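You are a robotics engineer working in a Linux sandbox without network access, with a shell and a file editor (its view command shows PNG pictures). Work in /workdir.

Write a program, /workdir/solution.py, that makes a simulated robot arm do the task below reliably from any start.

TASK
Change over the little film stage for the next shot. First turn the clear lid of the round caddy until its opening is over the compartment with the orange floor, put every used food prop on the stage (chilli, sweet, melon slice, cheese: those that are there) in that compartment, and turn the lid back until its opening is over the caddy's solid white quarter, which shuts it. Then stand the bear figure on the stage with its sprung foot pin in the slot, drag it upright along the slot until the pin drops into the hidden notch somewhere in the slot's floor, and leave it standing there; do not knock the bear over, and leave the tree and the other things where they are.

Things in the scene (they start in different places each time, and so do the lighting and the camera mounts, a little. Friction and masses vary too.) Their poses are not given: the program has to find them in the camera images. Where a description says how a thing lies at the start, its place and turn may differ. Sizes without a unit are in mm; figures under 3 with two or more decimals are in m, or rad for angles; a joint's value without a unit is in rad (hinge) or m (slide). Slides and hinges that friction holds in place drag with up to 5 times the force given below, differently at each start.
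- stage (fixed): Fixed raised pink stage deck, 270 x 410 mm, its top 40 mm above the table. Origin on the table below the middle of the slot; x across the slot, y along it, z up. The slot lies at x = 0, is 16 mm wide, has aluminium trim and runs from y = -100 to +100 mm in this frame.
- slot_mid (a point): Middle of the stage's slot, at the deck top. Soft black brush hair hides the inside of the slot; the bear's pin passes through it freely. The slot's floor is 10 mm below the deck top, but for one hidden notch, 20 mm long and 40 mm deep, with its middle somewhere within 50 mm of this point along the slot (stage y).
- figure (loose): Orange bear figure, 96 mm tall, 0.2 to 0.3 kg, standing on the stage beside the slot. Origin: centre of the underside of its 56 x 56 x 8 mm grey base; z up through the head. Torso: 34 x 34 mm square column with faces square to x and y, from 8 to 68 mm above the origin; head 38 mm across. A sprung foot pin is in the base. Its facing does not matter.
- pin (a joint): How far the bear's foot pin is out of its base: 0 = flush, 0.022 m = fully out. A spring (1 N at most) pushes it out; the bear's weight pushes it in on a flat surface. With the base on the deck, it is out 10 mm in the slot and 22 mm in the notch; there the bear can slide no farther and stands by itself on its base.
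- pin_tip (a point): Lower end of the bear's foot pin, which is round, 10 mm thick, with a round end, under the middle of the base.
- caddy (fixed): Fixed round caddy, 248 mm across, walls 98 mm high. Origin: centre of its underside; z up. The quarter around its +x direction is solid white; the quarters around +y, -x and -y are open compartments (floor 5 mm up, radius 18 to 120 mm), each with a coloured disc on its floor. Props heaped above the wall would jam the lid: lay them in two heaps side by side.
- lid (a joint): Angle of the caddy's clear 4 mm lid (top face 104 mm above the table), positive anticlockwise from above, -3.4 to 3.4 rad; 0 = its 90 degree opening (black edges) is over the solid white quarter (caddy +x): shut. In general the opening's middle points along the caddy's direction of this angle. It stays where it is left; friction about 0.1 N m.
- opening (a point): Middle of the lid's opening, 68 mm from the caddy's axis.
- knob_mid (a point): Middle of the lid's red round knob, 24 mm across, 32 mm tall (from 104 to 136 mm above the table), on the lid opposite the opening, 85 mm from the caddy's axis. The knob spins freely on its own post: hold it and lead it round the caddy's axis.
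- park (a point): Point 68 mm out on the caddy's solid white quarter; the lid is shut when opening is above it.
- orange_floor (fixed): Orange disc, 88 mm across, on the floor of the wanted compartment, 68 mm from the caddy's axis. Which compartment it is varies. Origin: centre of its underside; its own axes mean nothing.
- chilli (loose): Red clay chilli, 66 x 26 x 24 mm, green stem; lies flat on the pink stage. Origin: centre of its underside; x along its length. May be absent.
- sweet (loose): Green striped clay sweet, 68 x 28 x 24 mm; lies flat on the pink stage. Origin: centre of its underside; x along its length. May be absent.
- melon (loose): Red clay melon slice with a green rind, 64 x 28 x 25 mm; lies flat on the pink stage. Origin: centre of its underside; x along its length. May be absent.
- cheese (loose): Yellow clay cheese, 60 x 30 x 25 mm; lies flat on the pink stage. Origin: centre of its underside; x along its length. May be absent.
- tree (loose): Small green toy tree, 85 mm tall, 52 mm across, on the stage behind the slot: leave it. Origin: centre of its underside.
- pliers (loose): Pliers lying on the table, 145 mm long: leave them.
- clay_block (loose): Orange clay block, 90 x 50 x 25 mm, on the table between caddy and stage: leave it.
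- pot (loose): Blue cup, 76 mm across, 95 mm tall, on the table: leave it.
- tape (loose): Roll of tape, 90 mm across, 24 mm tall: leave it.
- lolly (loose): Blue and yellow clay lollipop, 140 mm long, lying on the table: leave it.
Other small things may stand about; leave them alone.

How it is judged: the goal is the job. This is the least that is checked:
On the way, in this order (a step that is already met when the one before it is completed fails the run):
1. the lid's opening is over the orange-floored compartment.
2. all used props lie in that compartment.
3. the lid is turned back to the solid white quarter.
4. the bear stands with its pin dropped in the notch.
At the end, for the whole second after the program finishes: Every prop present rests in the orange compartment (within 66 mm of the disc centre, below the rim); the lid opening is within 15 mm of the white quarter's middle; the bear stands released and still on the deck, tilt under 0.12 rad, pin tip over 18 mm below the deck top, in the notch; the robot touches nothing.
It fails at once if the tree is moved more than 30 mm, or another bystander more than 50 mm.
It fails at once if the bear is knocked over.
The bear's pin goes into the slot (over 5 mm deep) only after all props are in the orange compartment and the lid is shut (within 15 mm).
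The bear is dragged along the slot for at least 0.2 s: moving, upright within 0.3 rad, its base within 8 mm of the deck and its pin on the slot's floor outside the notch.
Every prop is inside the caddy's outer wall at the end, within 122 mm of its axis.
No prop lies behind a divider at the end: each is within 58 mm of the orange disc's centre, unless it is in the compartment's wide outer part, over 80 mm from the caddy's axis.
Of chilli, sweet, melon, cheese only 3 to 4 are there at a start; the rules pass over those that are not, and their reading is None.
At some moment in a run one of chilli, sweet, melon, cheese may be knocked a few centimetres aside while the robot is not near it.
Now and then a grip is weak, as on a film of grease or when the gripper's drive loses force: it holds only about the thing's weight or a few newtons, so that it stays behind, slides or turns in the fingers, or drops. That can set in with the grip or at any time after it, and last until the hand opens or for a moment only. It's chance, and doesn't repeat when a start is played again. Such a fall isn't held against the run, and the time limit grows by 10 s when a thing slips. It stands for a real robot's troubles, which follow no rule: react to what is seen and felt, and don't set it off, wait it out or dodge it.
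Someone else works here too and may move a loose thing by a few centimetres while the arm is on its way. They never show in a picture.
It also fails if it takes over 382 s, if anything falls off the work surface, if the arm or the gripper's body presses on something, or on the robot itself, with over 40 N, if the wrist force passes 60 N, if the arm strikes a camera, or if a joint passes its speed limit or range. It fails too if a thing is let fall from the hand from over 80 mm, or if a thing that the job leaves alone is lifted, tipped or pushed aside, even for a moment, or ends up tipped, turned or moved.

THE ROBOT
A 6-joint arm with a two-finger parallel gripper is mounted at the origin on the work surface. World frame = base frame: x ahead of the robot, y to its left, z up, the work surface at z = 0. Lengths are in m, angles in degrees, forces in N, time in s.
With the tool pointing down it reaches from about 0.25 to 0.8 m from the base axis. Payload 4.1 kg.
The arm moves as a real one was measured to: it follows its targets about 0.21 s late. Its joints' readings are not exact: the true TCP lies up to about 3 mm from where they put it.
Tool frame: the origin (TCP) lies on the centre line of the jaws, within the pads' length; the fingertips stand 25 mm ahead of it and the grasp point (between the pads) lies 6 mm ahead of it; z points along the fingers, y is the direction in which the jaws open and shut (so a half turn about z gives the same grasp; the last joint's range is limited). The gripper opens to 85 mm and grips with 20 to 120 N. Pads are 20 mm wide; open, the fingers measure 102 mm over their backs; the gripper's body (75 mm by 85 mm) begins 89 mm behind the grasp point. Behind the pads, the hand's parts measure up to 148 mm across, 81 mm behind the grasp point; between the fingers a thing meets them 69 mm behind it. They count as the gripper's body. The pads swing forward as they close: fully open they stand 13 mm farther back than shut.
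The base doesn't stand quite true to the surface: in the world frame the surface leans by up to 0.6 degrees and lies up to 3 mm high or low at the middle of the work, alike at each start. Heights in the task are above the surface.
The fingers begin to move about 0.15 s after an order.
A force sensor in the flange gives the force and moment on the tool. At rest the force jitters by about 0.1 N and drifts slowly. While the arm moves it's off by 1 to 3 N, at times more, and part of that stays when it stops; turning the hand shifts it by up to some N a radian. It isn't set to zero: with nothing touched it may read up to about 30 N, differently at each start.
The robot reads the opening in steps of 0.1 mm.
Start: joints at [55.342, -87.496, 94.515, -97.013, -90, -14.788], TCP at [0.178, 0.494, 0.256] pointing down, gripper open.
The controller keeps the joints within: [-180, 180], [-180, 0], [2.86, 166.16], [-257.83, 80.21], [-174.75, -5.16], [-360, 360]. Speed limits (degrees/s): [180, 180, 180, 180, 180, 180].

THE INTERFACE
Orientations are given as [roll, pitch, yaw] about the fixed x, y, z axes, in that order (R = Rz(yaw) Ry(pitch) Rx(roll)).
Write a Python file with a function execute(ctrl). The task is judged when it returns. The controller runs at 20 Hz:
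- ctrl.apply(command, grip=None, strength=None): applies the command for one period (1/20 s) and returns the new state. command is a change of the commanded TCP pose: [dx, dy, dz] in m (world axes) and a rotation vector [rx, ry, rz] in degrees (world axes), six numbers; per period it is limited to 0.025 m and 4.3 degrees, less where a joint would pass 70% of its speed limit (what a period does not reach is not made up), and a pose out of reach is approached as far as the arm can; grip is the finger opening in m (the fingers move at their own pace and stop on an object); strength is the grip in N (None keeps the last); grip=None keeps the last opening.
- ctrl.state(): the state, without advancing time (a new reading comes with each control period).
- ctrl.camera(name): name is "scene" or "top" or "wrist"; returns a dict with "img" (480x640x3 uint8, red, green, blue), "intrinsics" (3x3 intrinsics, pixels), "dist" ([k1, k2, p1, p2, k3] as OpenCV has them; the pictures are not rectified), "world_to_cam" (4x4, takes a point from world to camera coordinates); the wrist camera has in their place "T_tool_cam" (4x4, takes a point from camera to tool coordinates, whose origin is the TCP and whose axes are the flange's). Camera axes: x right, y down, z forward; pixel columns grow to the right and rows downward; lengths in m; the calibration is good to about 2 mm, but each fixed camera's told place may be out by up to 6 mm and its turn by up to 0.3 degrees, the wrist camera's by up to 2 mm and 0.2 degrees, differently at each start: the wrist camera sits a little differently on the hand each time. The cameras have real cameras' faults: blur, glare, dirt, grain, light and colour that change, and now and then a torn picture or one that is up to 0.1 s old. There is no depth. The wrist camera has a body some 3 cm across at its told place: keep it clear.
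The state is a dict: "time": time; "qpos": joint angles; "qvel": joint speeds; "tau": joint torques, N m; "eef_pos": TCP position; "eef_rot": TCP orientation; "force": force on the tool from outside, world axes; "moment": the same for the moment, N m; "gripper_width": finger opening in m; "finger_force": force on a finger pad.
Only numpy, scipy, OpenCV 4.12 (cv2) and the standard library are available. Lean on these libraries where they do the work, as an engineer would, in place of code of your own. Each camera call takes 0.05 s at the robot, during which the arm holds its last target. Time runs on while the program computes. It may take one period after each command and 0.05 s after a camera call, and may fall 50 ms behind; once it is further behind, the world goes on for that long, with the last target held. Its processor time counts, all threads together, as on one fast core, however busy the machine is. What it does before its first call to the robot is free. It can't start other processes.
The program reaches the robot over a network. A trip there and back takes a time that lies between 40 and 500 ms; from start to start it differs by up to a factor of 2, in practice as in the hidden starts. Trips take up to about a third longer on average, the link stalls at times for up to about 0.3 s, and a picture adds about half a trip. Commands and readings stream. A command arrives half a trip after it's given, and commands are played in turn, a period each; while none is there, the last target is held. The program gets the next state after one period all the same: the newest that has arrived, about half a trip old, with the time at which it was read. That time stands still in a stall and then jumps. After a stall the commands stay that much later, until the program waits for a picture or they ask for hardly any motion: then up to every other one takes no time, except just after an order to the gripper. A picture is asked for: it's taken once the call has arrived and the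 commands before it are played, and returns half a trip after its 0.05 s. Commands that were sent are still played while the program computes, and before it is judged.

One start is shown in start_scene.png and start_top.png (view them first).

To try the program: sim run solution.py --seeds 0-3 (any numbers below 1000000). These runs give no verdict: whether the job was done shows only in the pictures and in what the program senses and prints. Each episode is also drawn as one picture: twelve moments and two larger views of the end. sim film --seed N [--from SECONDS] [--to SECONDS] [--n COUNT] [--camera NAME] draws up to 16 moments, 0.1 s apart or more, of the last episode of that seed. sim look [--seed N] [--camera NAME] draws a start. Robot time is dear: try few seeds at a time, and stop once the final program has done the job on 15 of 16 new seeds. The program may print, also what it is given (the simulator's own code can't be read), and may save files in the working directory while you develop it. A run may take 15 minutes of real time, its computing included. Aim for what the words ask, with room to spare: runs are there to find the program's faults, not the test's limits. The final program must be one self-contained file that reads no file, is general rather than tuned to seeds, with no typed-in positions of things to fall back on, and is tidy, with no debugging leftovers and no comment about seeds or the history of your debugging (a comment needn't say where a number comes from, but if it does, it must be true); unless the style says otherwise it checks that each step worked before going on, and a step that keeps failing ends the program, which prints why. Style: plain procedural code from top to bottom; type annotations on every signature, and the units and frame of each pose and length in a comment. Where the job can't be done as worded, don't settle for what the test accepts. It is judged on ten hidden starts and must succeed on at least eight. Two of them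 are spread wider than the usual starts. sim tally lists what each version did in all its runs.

View /workdir/start_scene.png

View /workdir/start_top.png

```bash
cd /workdir; ls -la; sim --help; sim run --help; sim film --help; sim look --help; nproc; python3 -V
```

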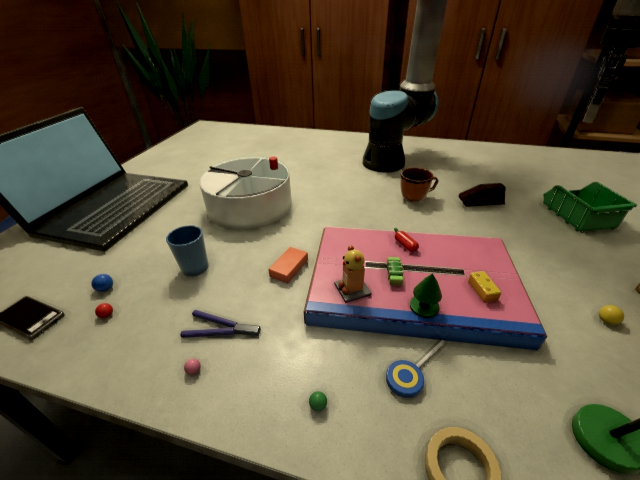

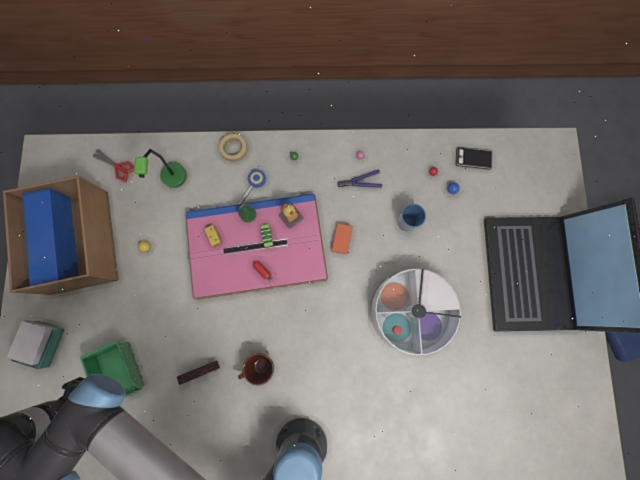

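```text
total 688
drwxr-xr-x  3 agent agent   4096 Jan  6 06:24 .
drwxr-xr-x 23 root  root    4096 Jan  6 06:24 ..
drwxr-xr-x  2 agent agent   4096 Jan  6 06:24 pics
-rw-r--r--  1 agent agent 395035 Jan  1  1970 start_scene.png
-rw-r--r--  1 agent agent 291887 Jan  1  1970 start_top.png
usage: sim [-h] {run,look,film,tally} ...

positional arguments:
  {run,look,film,tally}

options:
  -h, --help            show this help message and exit
usage: sim run [-h] [--seeds SEEDS] [--film] program

positional arguments:
  program

options:
  -h, --help     show this help message and exit
  --seeds SEEDS
  --film
usage: sim film [-h] [--seed SEED] [--from START] [--to STOP] [--n N]
                [--camera CAMERA]

options:
  -h, --help       show this help message and exit
  --seed SEED
  --from START
  --to STOP
  --n N
  --camera CAMERA
usage: sim look [-h] [--seed SEED] [--camera CAMERA]

options:
  -h, --help       show this help message and exit
  --seed SEED
  --camera CAMERA
4
Python 3.13.15
```

```bash
cd /workdir; for s in 0 1 2 3 4 5; do sim look --seed $s --camera top; done; sim look --seed 0 --camera wrist; sim look --seed 0; ls pics; sim tally; python3 -c "import cv2,scipy,numpy;print(cv2.__version__,scipy.__version__,numpy.__version__)"; pip list 2>/dev/null
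```

```text
picture: /workdir/pics/look_1.png
picture: /workdir/pics/look_2.png
picture: /workdir/pics/look_3.png
picture: /workdir/pics/look_4.png
picture: /workdir/pics/look_5.png
picture: /workdir/pics/look_6.png
picture: /workdir/pics/look_7.png
picture: /workdir/pics/look_8.png
look_1.png
look_2.png
look_3.png
look_4.png
look_5.png
look_6.png
look_7.png
look_8.png
no runs yet
4.12.0 1.16.1 2.3.5
```

```bash
cd /workdir; python3 -c "
import cv2,numpy as np
I=[cv2.imread(f'pics/look_{i}.png') for i in range(1,9)]
print([i.shape for i in I])
cv2.imwrite('m.png',np.vstack([np.hstack(I[0:2]),np.hstack(I[2:4]),np.hstack(I[4:6])]))
"
```

View /workdir/m.png

View /workdir/pics/look_7.png

```text
[(480, 640, 3), (480, 640, 3), (480, 640, 3), (480, 640, 3), (480, 640, 3), (480, 640, 3), (480, 640, 3), (480, 640, 3)]
```

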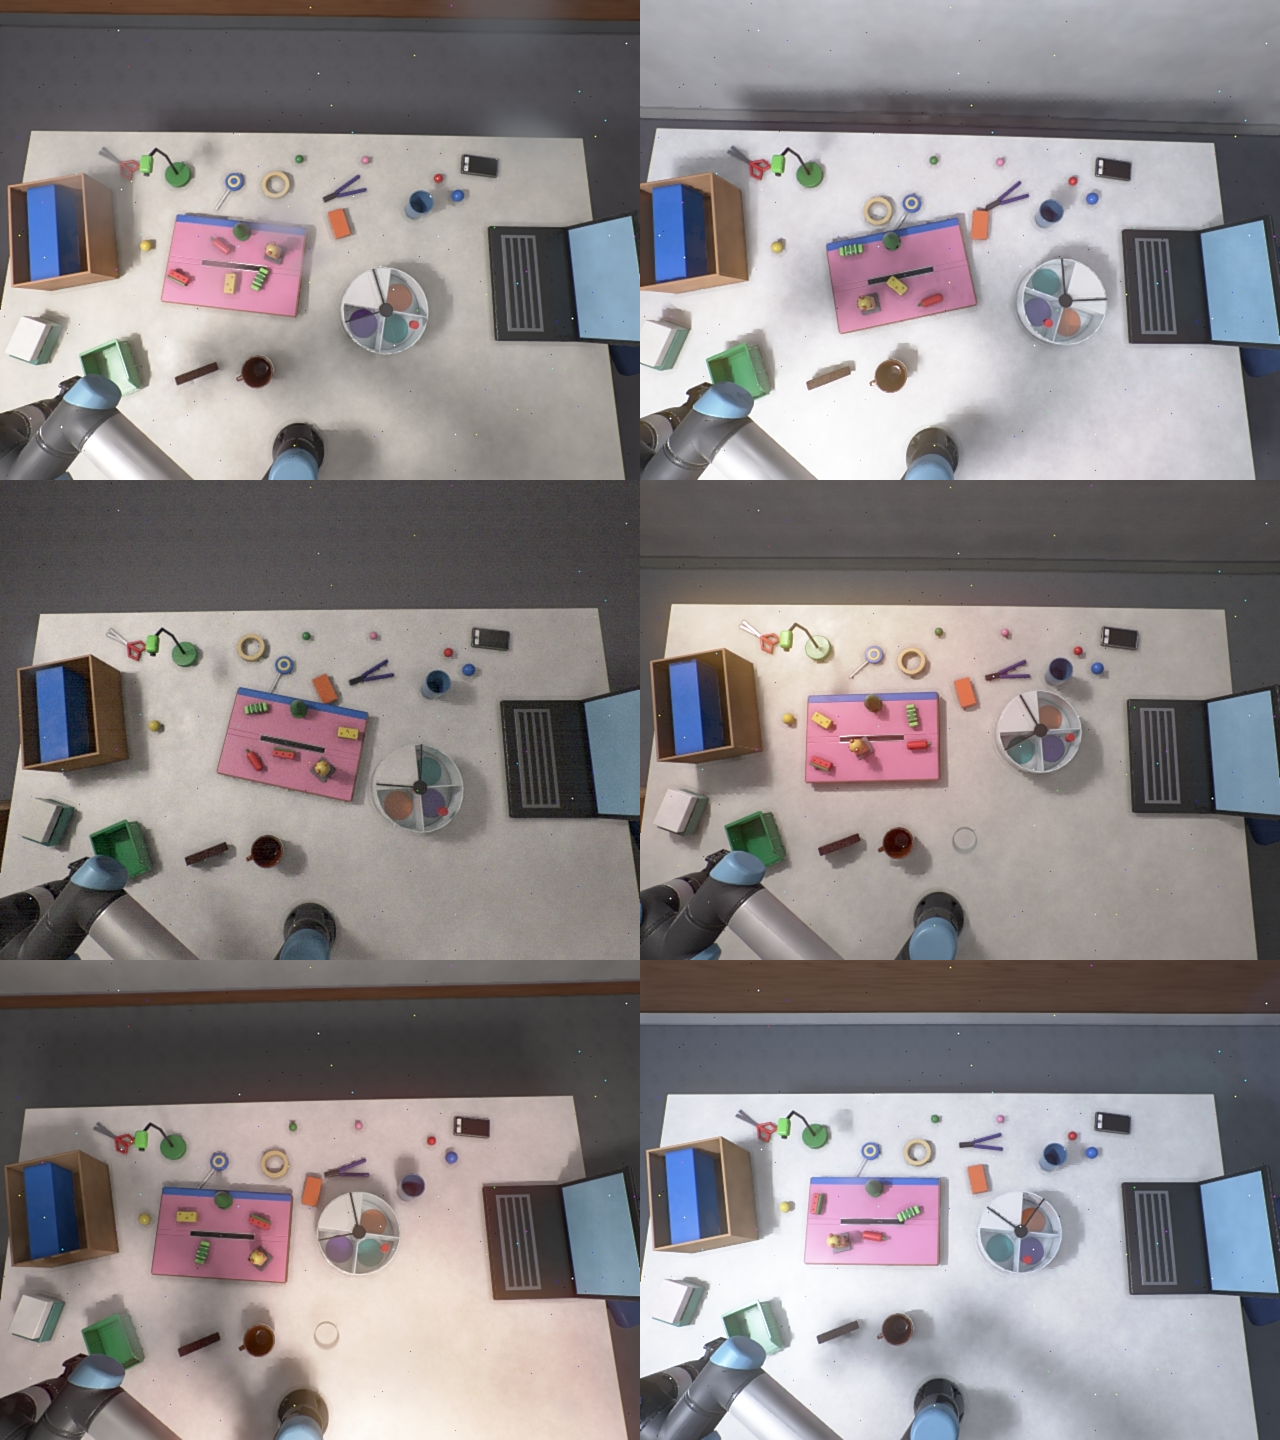

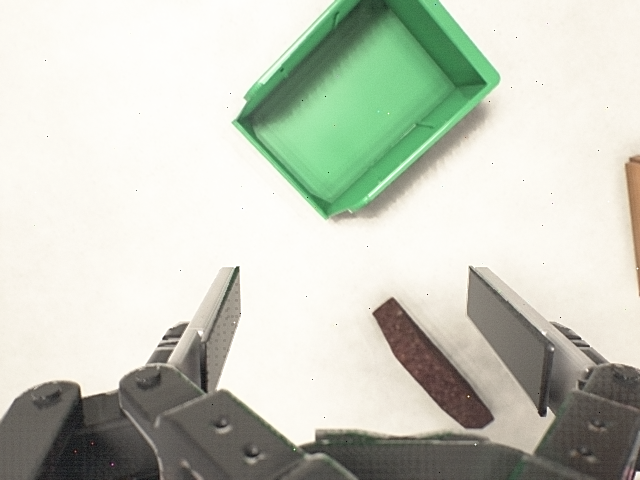

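```bash
cd /workdir; mkdir -p d; cat > probe.py <<'E'
import numpy as np, pickle, time
np.set_printoptions(precision=4,suppress=True)
def execute(ctrl):
    print(ctrl.state())
    out={}
    for n in ['top','scene','wrist']:
        c=ctrl.camera(n); out[n]=c
        print(n,{k:v for k,v in c.items() if k!='img'}, ctrl.state()['time'])
    pickle.dump(out,open('/workdir/d/probe.pkl','wb'))
    for i in range(20):
        s=ctrl.apply([0,0,0.005 if i<6 else 0,0,0,0],grip=0.0 )
        print(s['time'],s['eef_pos'],s['gripper_width'],s['force'],s['finger_force'])
E
sim run probe.py --seeds 0
```

```text
seed 0: ran (3.93 s)
  peaks (forces smoothed over 0.04 s; joint_speed as a share of its limit): {'wrist_N': 0.63, 'joint_speed': 0.07}
  printed:
    {'time': 0.0, 'qpos': array([ 55.3408, -87.4968,  94.5167, -97.0132, -90.0002, -14.7906]), 'qvel': array([ 0.0562, -0.0389, -0.0966, -0.0733, -0.0679, -0.0186]), 'tau': array([ -0.124 , -24.3557, -22.988 ,  -2.5888,  -0.0172,   0.0223]), 'eef_pos': array([0.1784, 0.4937, 0.2561]), 'eef_rot': array([-179.9985,    0.0065,   70.1314]), 'force': array([  5.4544,  10.2318, -17.1222]), 'moment': array([ 0.2523, -0.3199, -0.1103]), 'finger_force': 0.0, 'gripper_width': 0.085344}
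    top {'intrinsics': array([[390.05,   0.  , 321.43],
           [  0.  , 389.66, 240.47],
           [  0.  ,   0.  ,   1.  ]]), 'dist': array([-0.0533,  0.0613,  0.0001,  0.0002, -0.0203]), 'world_to_cam': array([[ 0.0109, -0.9999,  0.0041, -0.0665],
           [-0.9831, -0.0115, -0.1826,  0.615 ],
           [ 0.1827, -0.0021, -0.9832,  1.1359],
           [ 0.    ,  0.    ,  0.    ,  1.    ]])} 0.325
    scene {'intrinsics': array([[332.1333,   0.    , 319.5   ],
           [  0.    , 332.1333, 239.5   ],
           [  0.    ,   0.    ,   1.    ]]), 'dist': array([0.0016, 0.    , 0.    , 0.    , 0.    ]), 'world_to_cam': array([[-0.2842,  0.9587,  0.0061,  0.2323],
           [ 0.5815,  0.1774, -0.794 , -0.2704],
           [-0.7623, -0.2221, -0.6079,  1.2075],
           [ 0.    ,  0.    ,  0.    ,  1.    ]])} 0.8333
    wrist {'intrinsics': array([[485. ,   0. , 310.5],
           [  0. , 485. , 219. ],
           [  0. ,   0. ,   1. ]]), 'dist': array([ 0.16, -0.22,  0.  ,  0.  ,  0.  ]), 'T_tool_cam': array([[ 0.0011, -0.9742, -0.2258,  0.0674],
           [ 1.    ,  0.0014, -0.0009, -0.0154],
           [ 0.0012, -0.2258,  0.9742, -0.1641],
           [ 0.    ,  0.    ,  0.    ,  1.    ]])} 1.3
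    1.35 [0.1784 0.4937 0.2562] 0.085344 [  5.6803   9.8258 -16.9149] 0.0
    1.4167 [0.1784 0.4937 0.2561] 0.085344 [  5.4885  10.3545 -16.9964] 0.0
    1.475 [0.1784 0.4937 0.2562] 0.085344 [  5.305   10.1096 -17.336 ] 0.0
    1.525 [0.1785 0.4937 0.2562] 0.085344 [  5.204   10.1116 -16.9797] 0.0
    1.5583 [0.1785 0.4937 0.2561] 0.085344 [  5.3245  10.0552 -17.3835] 0.0
    1.6 [0.1784 0.4937 0.2562] 0.085344 [  5.368   10.5071 -17.5101] 0.0
    1.6667 [0.1784 0.4937 0.2562] 0.085344 [  5.6718  10.2871 -17.3579] 0.0
    1.725 [0.1784 0.4937 0.2568] 0.085344 [  5.3588  10.6002 -18.1873] 0.0
    1.7583 [0.1784 0.4937 0.2579] 0.085344 [  5.5985  10.3247 -18.6133] 0.0
    1.825 [0.1784 0.4937 0.2614] 0.076962 [  5.7027  10.3373 -17.9118] 0.0
    1.8583 [0.1784 0.4937 0.2637] 0.072009 [  5.4987   9.7276 -18.2599] 0.0
    1.9 [0.1785 0.4937 0.2669] 0.065786 [  5.776   10.4647 -18.1101] 0.0
    1.975 [0.1785 0.4938 0.2731] 0.054483 [  5.4906  10.1634 -17.761 ] 0.0
    2.0 [0.1785 0.4938 0.2751] 0.0508 [  5.2232  10.2583 -17.5127] 0.0
    2.0583 [0.1785 0.4939 0.2792] 0.042037 [  5.3725  10.4991 -17.443 ] 0.0
    2.1167 [0.1785 0.4939 0.2819] 0.033274 [  4.8257  10.4517 -17.4553] 0.0
    2.1667 [0.1785 0.4938 0.2834] 0.025781 [  5.0706  10.6172 -18.0136] 0.0
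    2.2167 [0.1785 0.4938 0.2844] 0.018288 [  4.7574  10.5108 -17.842 ] 0.0
    2.2333 [0.1785 0.4938 0.2847] 0.015747999999999998 [  4.8418  10.8768 -17.8679] 0.0
    2.325 [0.1785 0.4938 0.2855] 0.002032 [  5.0162  10.4043 -17.8594] 0.0
seed 0 drawn, picture: /workdir/pics/film_1_0.png
1 run
```

```bash
cd /workdir; cat > base.py <<'E'
import cv2
import numpy as np
from scipy.spatial.transform import Rotation
DT=0.05
def tool_rot(yaw):
    return Rotation.from_euler('xyz',[np.pi,0,yaw])
def project(view, pts):
    p=pts.reshape(-1,3)@view['T'][:3,:3].T+view['T'][:3,3]
    x,y=p[:,0]/p[:,2],p[:,1]/p[:,2]
    k1,k2,p1,p2,k3=view['dist']; r2=x*x+y*y
    g=1+r2*(k1+r2*(k2+r2*k3))
    u=x*g+2*p1*x*y+p2*(r2+2*x*x); v=y*g+p1*(r2+2*y*y)+2*p2*x*y
    K=view['K']
    uv=np.stack([K[0,0]*u+K[0,2],K[1,1]*v+K[1,2]],1)
    uv[(r2>1.1)|(p[:,2]<=0)]=-99
    return uv.reshape(pts.shape[:-1]+(2,))
def ortho(view,c,half,res,z):
    n=int(round(half/res)); a=np.arange(-n,n+1)*res
    X,Y=np.meshgrid(c[0]+a,c[1]+a,indexing='ij')
    uv=project(view,np.stack([X,Y,np.full_like(X,z)],-1)).astype(np.float32)
    return cv2.remap(view['img'],uv[...,0],uv[...,1],cv2.INTER_LINEAR),X,Y
def look(ctrl,name):
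    c=ctrl.camera(name); s=ctrl.state()
    if name=='wrist':
        T=np.eye(4);T[:3,:3]=Rotation.from_euler('xyz',s['eef_rot'],degrees=True).as_matrix();T[:3,3]=s['eef_pos']
        T=np.linalg.inv(T@c['T_tool_cam'])
    else: T=c['world_to_cam']
    return dict(img=c['img'],K=c['intrinsics'],dist=c['dist'],T=T,name=name,state=s,Ttc=c.get('T_tool_cam'))
def coarse(top):
    im,X,Y=ortho(top,(0.55,0.0),0.6,0.003,0.04)
    lab=cv2.cvtColor(cv2.medianBlur(im,3),cv2.COLOR_RGB2LAB).astype(float)-[0,128,128]
    m=((lab[...,1]>18)&(lab[...,2]<0.5*lab[...,1])).astype(np.uint8)
    m=cv2.morphologyEx(m,cv2.MORPH_CLOSE,np.ones((5,5)))
    n,L,st,_=cv2.connectedComponentsWithStats(m)
    k=1+np.argmax(st[1:,4])
    (cx,cy),wh,a=cv2.minAreaRect(np.stack([X[L==k],Y[L==k]],1).astype(np.float32)*1000)
    a=np.radians((a+45)%90-45)
    im,X,Y=ortho(top,(0.55,0.0),0.6,0.003,0.104)
    g=cv2.GaussianBlur(cv2.cvtColor(im,cv2.COLOR_RGB2GRAY).astype(np.float32),(0,0),1)
    i,j=np.mgrid[-45:46,-45:46]; r=np.hypot(i,j)*0.003+1e-9
    ring=(abs(r-0.123)<0.003).astype(np.float32)
    gx=cv2.Sobel(g,-1,0,1);gy=cv2.Sobel(g,-1,1,0); z=(gx+1j*gy)**2; z=z/(abs(z)+400); th=np.arctan2(j,i)
    sc=(cv2.filter2D(z.real.astype(np.float32),-1,ring*np.cos(2*th))+cv2.filter2D(z.imag.astype(np.float32),-1,ring*np.sin(2*th)))/ring.sum()
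    k=np.unravel_index(np.argmax(sc),sc.shape)
    return np.array([cx,cy])/1000,a,wh,np.array([X[k],Y[k]]),sc.max()
E
python3 - <<'E'
from base import *
import pickle
d=pickle.load(open('d/probe.pkl','rb'))['top']
for i in range(1,7):
    v=dict(img=cv2.imread(f'pics/look_{i}.png')[...,::-1].copy(),K=d['intrinsics'],dist=d['dist'],T=d['world_to_cam'])
    print(coarse(v))
E
cat > ex_body.py <<'E'
import pickle,os
A={}
def move(ctrl,p,yaw,grip=None,v=0.3):
    p=np.array(p,float);p0,y0=A['p'],A['yaw']
    n=int(max(np.linalg.norm(p-p0)/v,abs(yaw-y0)/1.0,0.3)*1.57/DT)+1
    for i in range(n):
        ds=(np.cos(np.pi*i/n)-np.cos(np.pi*(i+1)/n))/2
        ctrl.apply([*((p-p0)*ds),0,0,np.degrees(yaw-y0)*ds],grip=grip)
    A['p'],A['yaw']=p,yaw
    for i in range(12): ctrl.apply([0]*6)
def execute(ctrl):
    s=ctrl.state();A['p']=s['eef_pos'].copy();A['yaw']=np.radians(s['eef_rot'][2])
    V=[look(ctrl,'top'),look(ctrl,'scene')]
    c,a,wh,cad,sc=coarse(V[0]);print(c,a,cad,sc)
    def go(p,yaw,grip=None,cam='wrist'):
        move(ctrl,p,yaw,grip);V.append(look(ctrl,cam));s=V[-1]['state'];print(s['time'],s['eef_pos']-A['p'],s['eef_rot'],s['qpos'])
    ex=np.array([np.cos(a),np.sin(a)]);ey=np.array([-ex[1],ex[0]])
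    go([*(c+0.09*ey-0.04*ex),0.27],a)
    go([*(c-0.09*ey-0.04*ex),0.27],a)
    go([*(cad-[0.04,0]),0.27],0)
    k=len(os.listdir('/workdir/d'))
    if k==1:
        go([*(cad-[0.03,0]),0.19],0)
        go([*(c-0.02*ex),0.19],a)
        for g in (0.085,0.05,0.028):
            go([0.72,0.0,0.36],0.2,g,'scene');V.append(look(ctrl,'wrist'))
        go([0.72,0.0,0.36],0.2+np.pi/2,0.04,'scene')
    pickle.dump(V,open(f'/workdir/d/ex{k}.pkl','wb'))
E
cat base.py ex_body.py > ex.py
```

```text
(array([0.53180658, 0.21008698]), np.float64(-0.10078107302548708), (412.8383483886719, 253.73965454101562), array([ 0.406, -0.243]), np.float32(0.7583612))
(array([0.50171719, 0.12667956]), np.float64(0.21969670846727335), (256.43206787109375, 419.4274597167969), array([ 0.442, -0.354]), np.float32(0.6732154))
(array([0.53939166, 0.03102147]), np.float64(-0.19566244528812163), (414.7962646484375, 251.2743682861328), array([ 0.415, -0.345]), np.float32(0.5364744))
(array([0.5562085 , 0.21528833]), np.float64(0.039978683526861784), (256.47491455078125, 413.669189453125), array([ 0.577, -0.285]), np.float32(0.7297115))
(array([0.50250568, 0.24311877]), np.float64(-0.04758309867060926), (410.106689453125, 251.57205200195312), array([ 0.517, -0.168]), np.float32(0.7570554))
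(array([0.5455, 0.2145]), np.float64(0.0), (405.0, 249.0), array([ 0.52 , -0.231]), np.float32(0.59791857))
```

```bash
cd /workdir; sim run ex.py --seeds 2; ls d; python3 - <<'E'
import pickle,cv2,numpy as np
V=pickle.load(open('d/ex1.pkl','rb'))
I=[v['img'][...,::-1] for v in V]
cv2.imwrite('m.png',np.vstack([np.hstack(I[2:4]),np.hstack(I[4:6]),np.hstack([I[6],I[1]])]))
cv2.imwrite('m2.png',np.vstack([np.hstack(I[7:9]),np.hstack(I[9:11]),np.hstack(I[11:13])]))
E
```

View /workdir/m.png

View /workdir/m2.png

```text
seed 2: ran (25.26 s, 0.16 s of it while the program computed)
  peaks (forces smoothed over 0.04 s; joint_speed as a share of its limit): {'wrist_N': 0.97, 'joint_speed': 0.38}
  printed:
    [0.53517493 0.05882764] -0.19894598975413483 [ 0.412 -0.309] 0.5923755
    4.3417 [1.01308889e-05 2.11360679e-06 3.17043871e-06] [-1.79998788e+02  5.74139300e-03 -1.13988808e+01] [  2.32254172 -86.07705384  90.97446789 -94.89212411 -89.99746026
      13.72142246]
    6.325 [2.42925387e-05 2.66463908e-05 1.12405428e-05] [-1.79998161e+02  5.09499122e-03 -1.13995683e+01] [-18.82716396 -94.18463583  99.06073585 -94.87081008 -89.99883536
      -7.42759567]
    9.0 [2.37334277e-05 5.83124694e-06 9.30433655e-06] [ 1.79999845e+02  5.96866792e-03 -6.87415946e-04] [-55.79531764 -93.48746078  98.415127   -94.92443893 -90.0050233
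     -55.79463009]
    10.5083 [6.84941540e-06 2.16437301e-09 2.14668252e-05] [-1.79997616e+02  6.98882396e-03  6.87920945e-04] [ -54.79287068  -90.29379403  107.26732494 -106.96755342  -90.00433576
      -54.79355823]
    13.6333 [1.01063277e-05 1.24703022e-06 1.07341767e-05] [-1.79997777e+02  5.43073785e-03 -1.13968181e+01] [  -8.00994998  -86.40432734  103.25272426 -106.84310699  -89.99746026
        3.38686812]
    16.1 [3.84837653e-06 1.39077779e-05 5.06533618e-06] [-1.79999353e+02  3.96412761e-03  1.14586976e+01] [-10.72439483 -56.13909232  37.13935346 -70.99634631 -90.00089801
     -22.18309236]
    18.0333 [1.98463823e-05 1.26260516e-05 9.05343282e-06] [-1.79997184e+02  3.82192940e-03  1.14593851e+01] [-10.72508238 -56.13496702  37.13179042 -70.99222101 -89.99883536
     -22.18446746]
    19.95 [ 8.35887527e-06 -2.51216372e-06  1.47373280e-05] [1.79999633e+02 5.11997421e-03 1.14573225e+01] [-10.72508238 -56.13634212  37.13316552 -70.99222101 -90.00227311
     -22.18240481]
    23.85 [ 1.19448980e-05 -1.01506192e-05  1.67311900e-05] [-1.79999430e+02  7.41972807e-03  1.01458220e+02] [ -10.72370728  -56.14253006   37.14485386  -71.0045969   -90.00708595
     -112.18192772]
seed 2 drawn, picture: /workdir/pics/film_2_2.png
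1 run
ex1.pkl
probe.pkl
```

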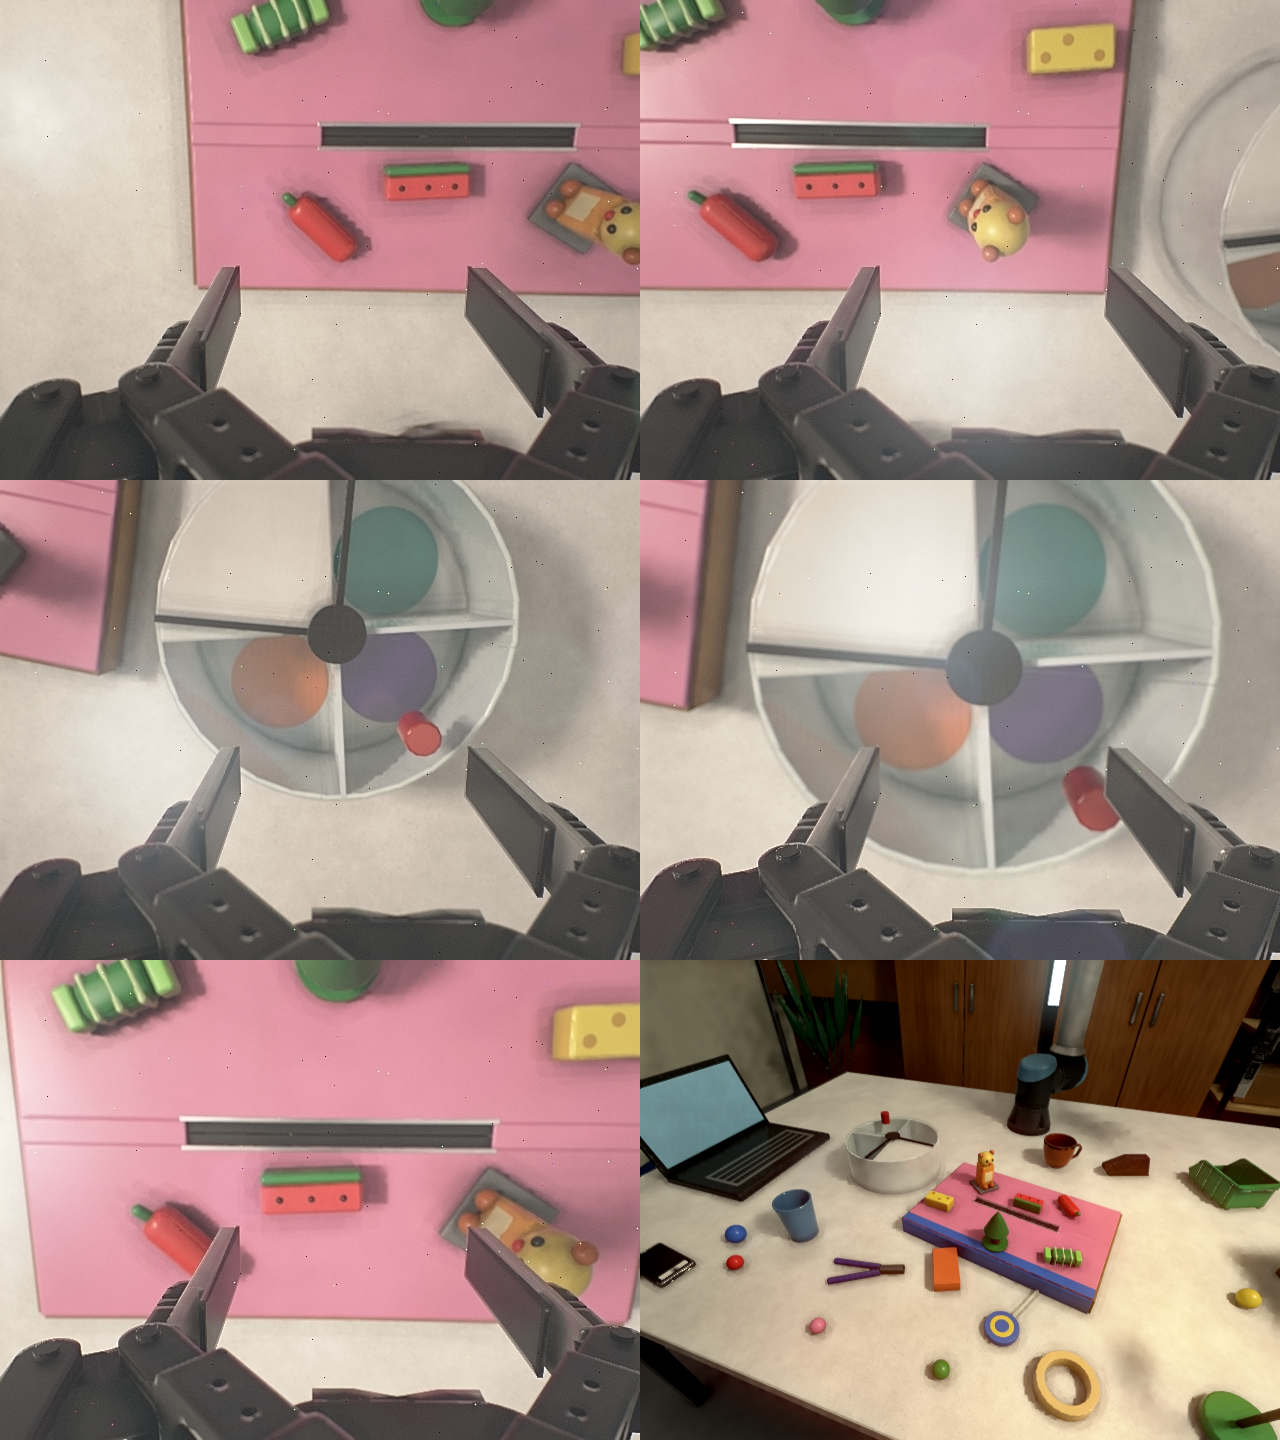

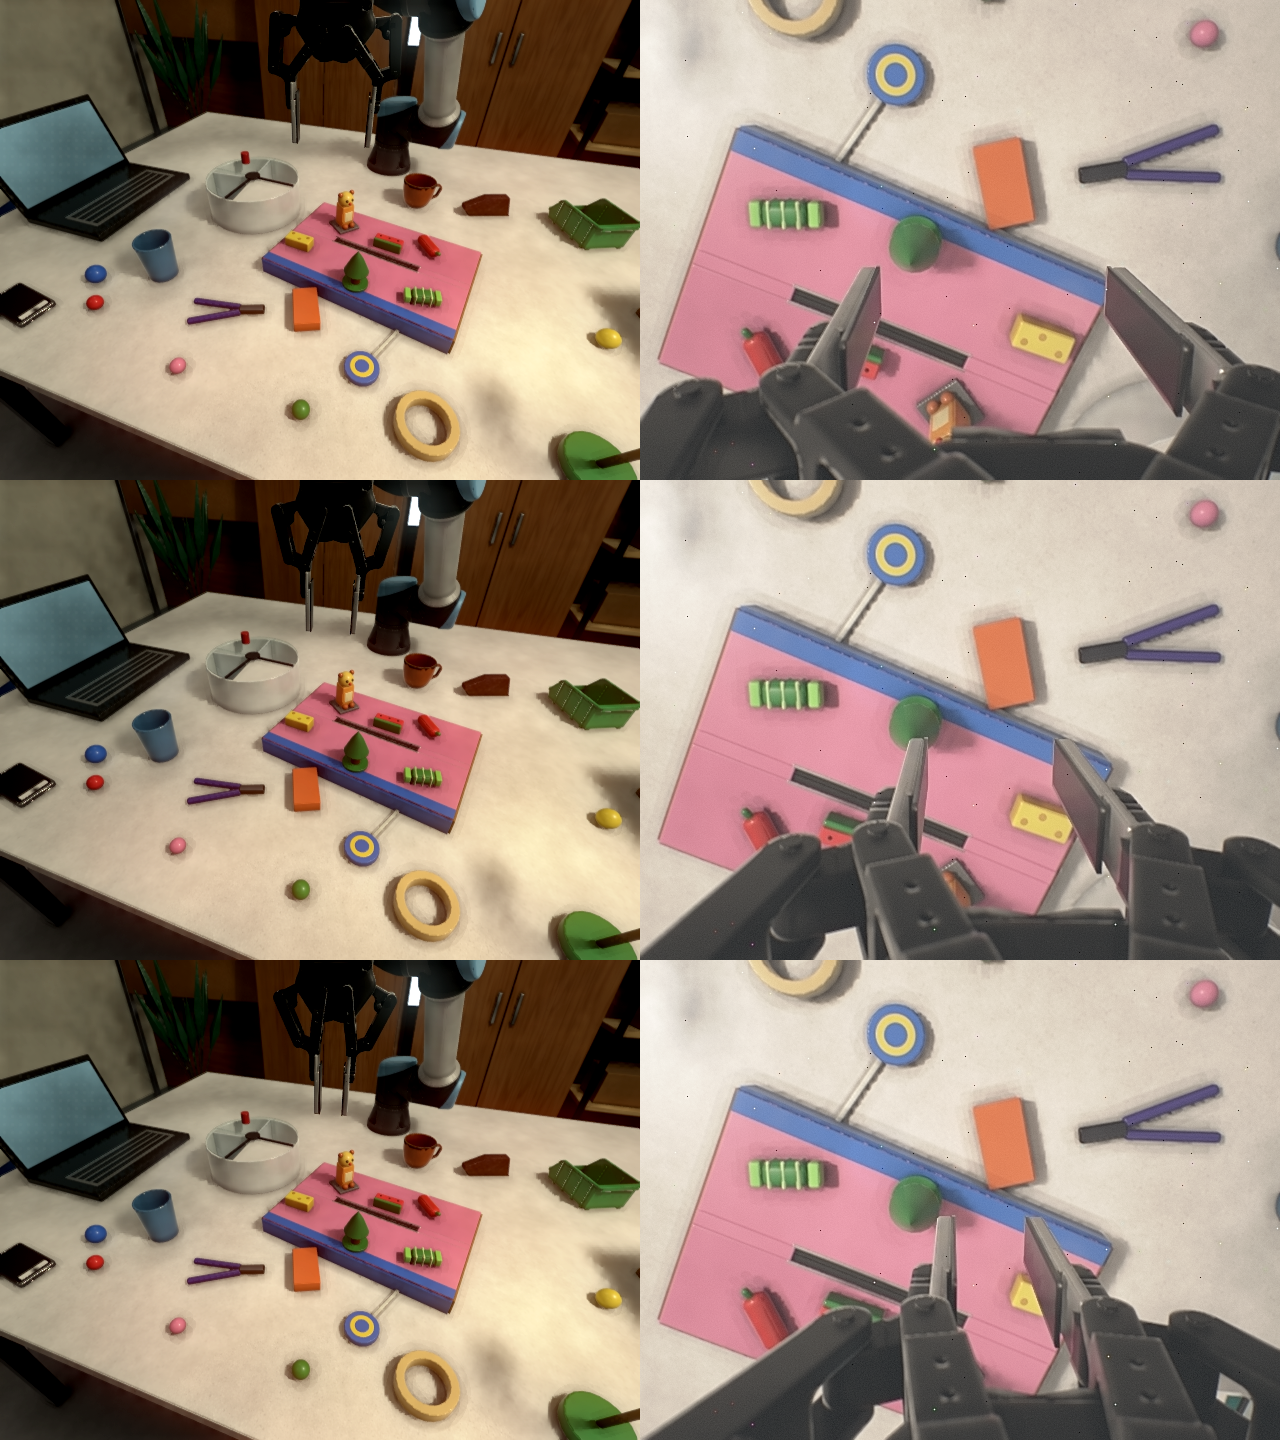

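```bash
cd /workdir; python3 - <<'E'
from base import *
import pickle
V=pickle.load(open('d/ex1.pkl','rb'))
out=[]
for v in (V[7],V[9],V[11],V[13]):
    s=v['state'];R=Rotation.from_euler('xyz',s['eef_rot'],degrees=True).as_matrix()
    a=np.arange(-0.09,0.09,0.0004);b=np.arange(-0.15,0.05,0.0004)
    Yy,Z=np.meshgrid(a,b)
    P=np.stack([0*Yy,Yy,Z],-1) if v is not V[13] else np.stack([Yy,0*Yy,Z],-1)
    uv=project(v,P@R.T+s['eef_pos']).astype(np.float32)
    im=cv2.remap(v['img'],uv[...,0],uv[...,1],cv2.INTER_CUBIC)
    im=((im/255.)**0.5*255).astype(np.uint8)
    for k in range(0,500,50): im[k,::4]=(0,255,0)
    for k in range(25,450,50): im[::4,k]=(0,255,0)
    im[375,:]=(255,0,0)
    out.append(im[...,::-1]);print(s['gripper_width'])
cv2.imwrite('m.png',np.vstack([np.hstack(out[:2]),np.hstack(out[2:])]))
o=[ortho(V[4],(0.412,-0.309),0.15,0.0005,0.104)[0],ortho(V[4],(0.412,-0.309),0.15,0.0005,0.006)[0]]
o2=[ortho(V[3],(0.535,0.0),0.15,0.0005,0.04)[0],ortho(V[0],(0.412,-0.309),0.15,0.0005,0.104)[0]]
cv2.imwrite('m2.png',np.vstack([np.hstack(o),np.hstack(o2)])[...,::-1])
E
```

View /workdir/m.png

View /workdir/m2.png

```text
0.084963
0.050038
0.02794
0.040005
```

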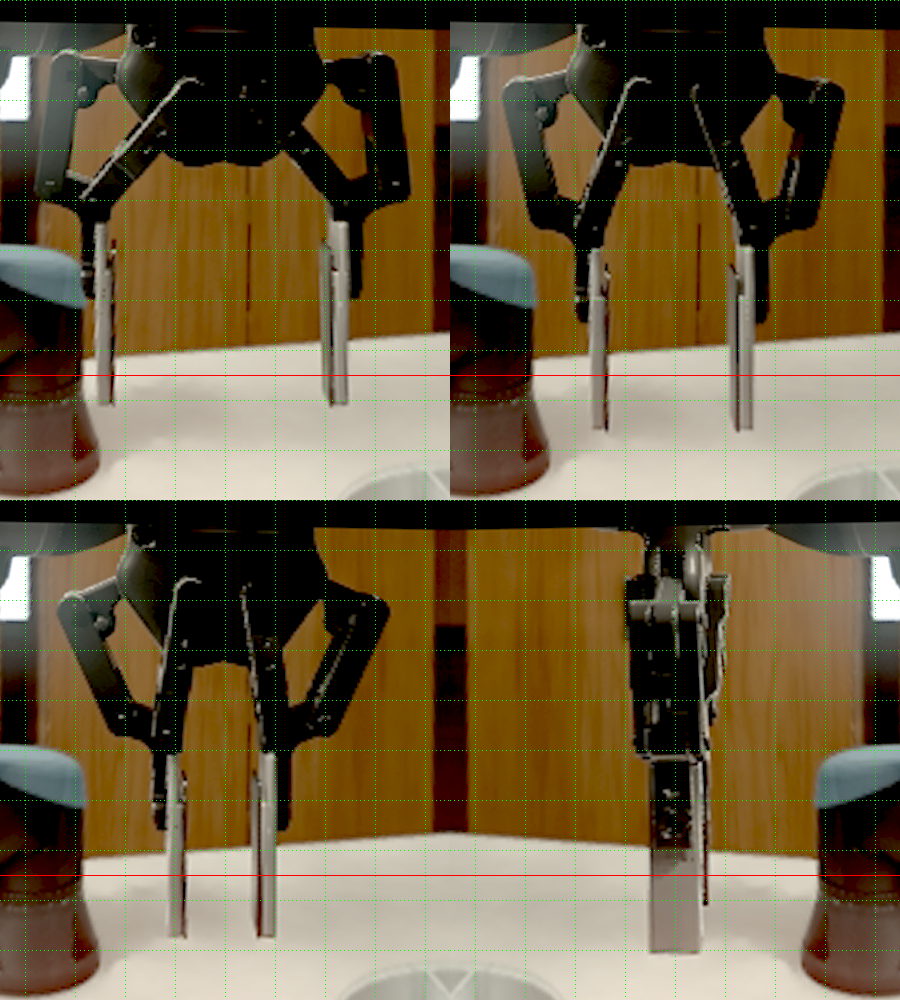

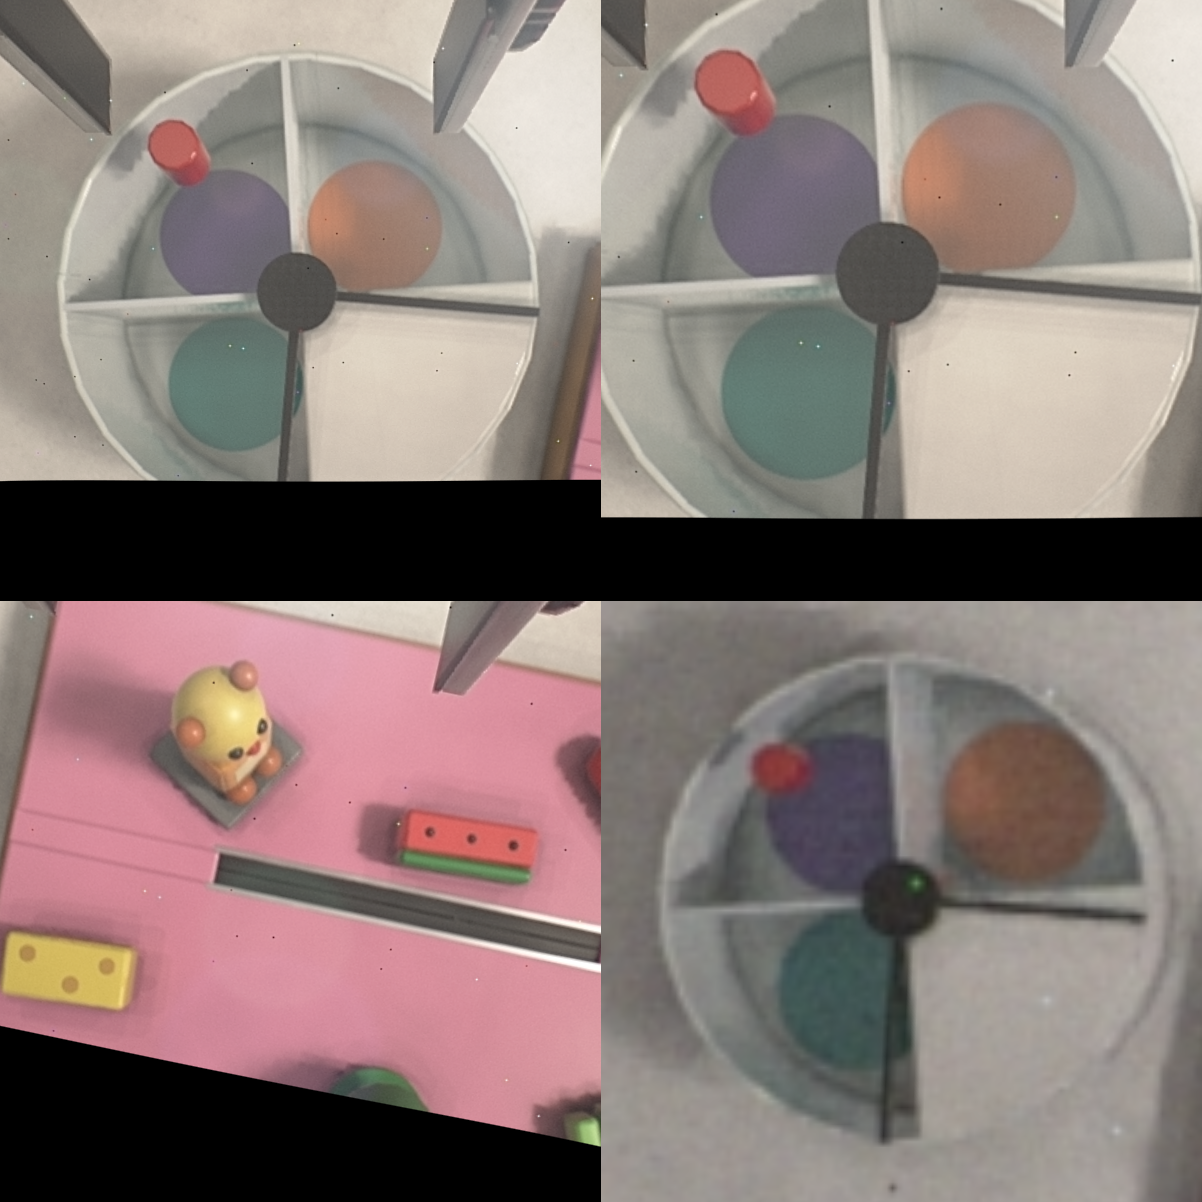

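```bash
cd /workdir; cat > ex_body.py <<'E'
import pickle,os
A={}
def move(ctrl,p,yaw,grip=None,v=0.35):
    p=np.array(p,float);p0,y0=A['p'],A['yaw']
    n=int(max(np.linalg.norm(p-p0)/v,abs(yaw-y0)/0.9,0.3)*1.57/DT)+1
    for i in range(n):
        ds=(np.cos(np.pi*i/n)-np.cos(np.pi*(i+1)/n))/2
        ctrl.apply([*((p-p0)*ds),0,0,np.degrees(yaw-y0)*ds],grip=grip)
    A['p'],A['yaw']=p,yaw
    for i in range(10): ctrl.apply([0]*6)
def execute(ctrl):
    s=ctrl.state();A['p']=s['eef_pos'].copy();A['yaw']=np.radians(s['eef_rot'][2])
    V=[look(ctrl,'top')]
    c,a,wh,cad,sc=coarse(V[0]);print(c,a,cad,sc)
    def go(p,yaw,grip=None,cam='wrist'):
        move(ctrl,p,yaw,grip);V.append(look(ctrl,cam))
    ex=np.array([np.cos(a),np.sin(a)]);ey=np.array([-ex[1],ex[0]])
    go([*(c+0.06*ey-0.03*ex),0.40],a)
    go([*(c-0.06*ey-0.03*ex),0.40],a)
    go([*(cad-[0.055,0.015]),0.40],0)
    k=len(os.listdir('/workdir/d'))
    go([*(c-0.0*ex),0.24],a)
    if k<5:
        im,X,Y=ortho(V[1],c,0.12,0.002,0.04)
        lab=cv2.cvtColor(cv2.medianBlur(im,5),cv2.COLOR_RGB2LAB).astype(float)-[0,128,128]
        m=((lab[...,1]>15)&(lab[...,2]<0.35*lab[...,1])).astype(np.uint8); m[[0,-1]]=0;m[:,[0,-1]]=0
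        d=cv2.distanceTransform(m,cv2.DIST_L2,5);i=np.unravel_index(d.argmax(),d.shape);p=[X[i],Y[i]];print('touch',p,d.max()*2)
        go([*p,0.18],a,0.0)
        move(ctrl,[*p,0.073],a,0.0,0.12)
        f0=np.mean([ctrl.apply([0]*6)['force'] for _ in range(8)],0)
        L=[];z=0.073
        for i in range(120):
            s=ctrl.apply([0,0,-0.00015,0,0,0]);z-=0.00015;L.append((z,s['eef_pos'][2],s['force'][2]-f0[2]))
            if s['force'][2]-f0[2]>3:break
        for i in range(14):
            s=ctrl.apply([0]*6);L.append((z,s['eef_pos'][2],s['force'][2]-f0[2]))
        print(np.round(np.array(L[-24::2])*[1000,1000,1],2).tolist())
        for i in range(8):ctrl.apply([0,0,0.001,0,0,0])
    pickle.dump(V,open(f'/workdir/d/ex{k}.pkl','wb'))
E
cat base.py ex_body.py > ex.py; sim run ex.py --seeds 0;sim run ex.py --seeds 3; sim run ex.py --seeds 4;  for s in 5 6 7 8 9; do sim run ex.py --seeds $s; done; ls d
```

```text
seed 0: ran (23.25 s, 0.17 s of it while the program computed)
  peaks (forces smoothed over 0.04 s; joint_speed as a share of its limit): {'wrist_N': 27.31, 'joint_speed': 0.28}
  printed:
    [0.53191223 0.2100396 ] -0.1016888114830406 [ 0.406 -0.243] 0.75906116
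    touch [np.float64(0.5799122314453126), np.float64(0.15803959655761718)] 40.750393
    [[59.5, 61.1, 0.37], [59.2, 60.79, 0.39], [58.9, 60.49, 0.43], [58.6, 60.19, 0.11], [58.3, 59.89, 0.08], [58.15, 59.75, 5.55], [58.15, 59.73, 9.61], [58.15, 59.65, 14.07], [58.15, 59.6, 17.5], [58.15, 59.52, 21.54], [58.15, 59.51, 22.7], [58.15, 59.5, 23.72]]
seed 0 drawn, picture: /workdir/pics/film_3_0.png
1 run
seed 3: ran (21.71 s, 0.15 s of it while the program computed)
  peaks (forces smoothed over 0.04 s; joint_speed as a share of its limit): {'wrist_N': 28.44, 'joint_speed': 0.26}
  printed:
    [0.53398743 0.21391151] 0.0439277685940426 [ 0.559 -0.291] 0.7327016
    touch [np.float64(0.4739874267578125), np.float64(0.15391151428222657)] 59.93799
    [[60.85, 62.08, 0.27], [60.55, 61.76, 0.04], [60.25, 61.45, 0.03], [59.95, 61.17, 0.12], [59.65, 60.86, 0.42], [59.5, 60.68, 5.75], [59.5, 60.61, 12.93], [59.5, 60.55, 19.0], [59.5, 60.49, 22.99], [59.5, 60.48, 24.88], [59.5, 60.46, 25.38], [59.5, 60.46, 25.41]]
seed 3 drawn, picture: /workdir/pics/film_4_3.png
1 run
seed 4: ran (21.65 s, 0.16 s of it while the program computed)
  peaks (forces smoothed over 0.04 s; joint_speed as a share of its limit): {'wrist_N': 33.25, 'joint_speed': 0.25}
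  printed:
    [0.52903711 0.23934283] -0.08950378423149205 [ 0.529 -0.174] 0.7873255
    touch [np.float64(0.46903710937500004), np.float64(0.22134283447265624)] 60.0
    [[60.25, 61.65, -0.3], [59.95, 61.34, 0.04], [59.65, 61.04, 0.03], [59.35, 60.73, 0.35], [59.05, 60.51, 1.03], [58.9, 60.41, 7.6], [58.9, 60.32, 14.07], [58.9, 60.25, 19.83], [58.9, 60.18, 25.02], [58.9, 60.16, 27.86], [58.9, 60.16, 29.12], [58.9, 60.14, 29.41]]
seed 4 drawn, picture: /workdir/pics/film_5_4.png
1 run
seed 5: ran (12.99 s, 0.14 s of it while the program computed)
  peaks (forces smoothed over 0.04 s; joint_speed as a share of its limit): {'wrist_N': 1.35, 'joint_speed': 0.22}
  printed:
    [0.54254584 0.20881386] -0.009523464058123356 [ 0.511 -0.24 ] 0.6964188
seed 5 drawn, picture: /workdir/pics/film_6_5.png
1 run
seed 6: ran (12.89 s, 0.15 s of it while the program computed)
  peaks (forces smoothed over 0.04 s; joint_speed as a share of its limit): {'wrist_N': 1.27, 'joint_speed': 0.22}
  printed:
    [0.42648627 0.23027193] -0.06016826587594221 [ 0.574 -0.252] 0.79027396
seed 6 drawn, picture: /workdir/pics/film_7_6.png
1 run
seed 7: ran (12.71 s, 0.17 s of it while the program computed)
  peaks (forces smoothed over 0.04 s; joint_speed as a share of its limit): {'wrist_N': 1.35, 'joint_speed': 0.22}
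  printed:
    [0.5430769  0.21311537] 0.19739556394651794 [ 0.499 -0.252] 0.754112
seed 7 drawn, picture: /workdir/pics/film_8_7.png
1 run
seed 8: ran (12.46 s, 0.16 s of it while the program computed)
  peaks (forces smoothed over 0.04 s; joint_speed as a share of its limit): {'wrist_N': 1.33, 'joint_speed': 0.23}
  printed:
    [0.55558008 0.16493997] 0.1418970511734888 [ 0.448 -0.333] 0.8399043
seed 8 drawn, picture: /workdir/pics/film_9_8.png
1 run
seed 9: ran (12.19 s, 0.17 s of it while the program computed)
  peaks (forces smoothed over 0.04 s; joint_speed as a share of its limit): {'wrist_N': 1.33, 'joint_speed': 0.23}
  printed:
    [0.49733487 0.11115976] 0.2140606939418523 [ 0.565 -0.252] 0.7338374
seed 9 drawn, picture: /workdir/pics/film_10_9.png
1 run
ex1.pkl
ex2.pkl
ex3.pkl
ex4.pkl
ex5.pkl
ex6.pkl
ex7.pkl
ex8.pkl
ex9.pkl
probe.pkl
```

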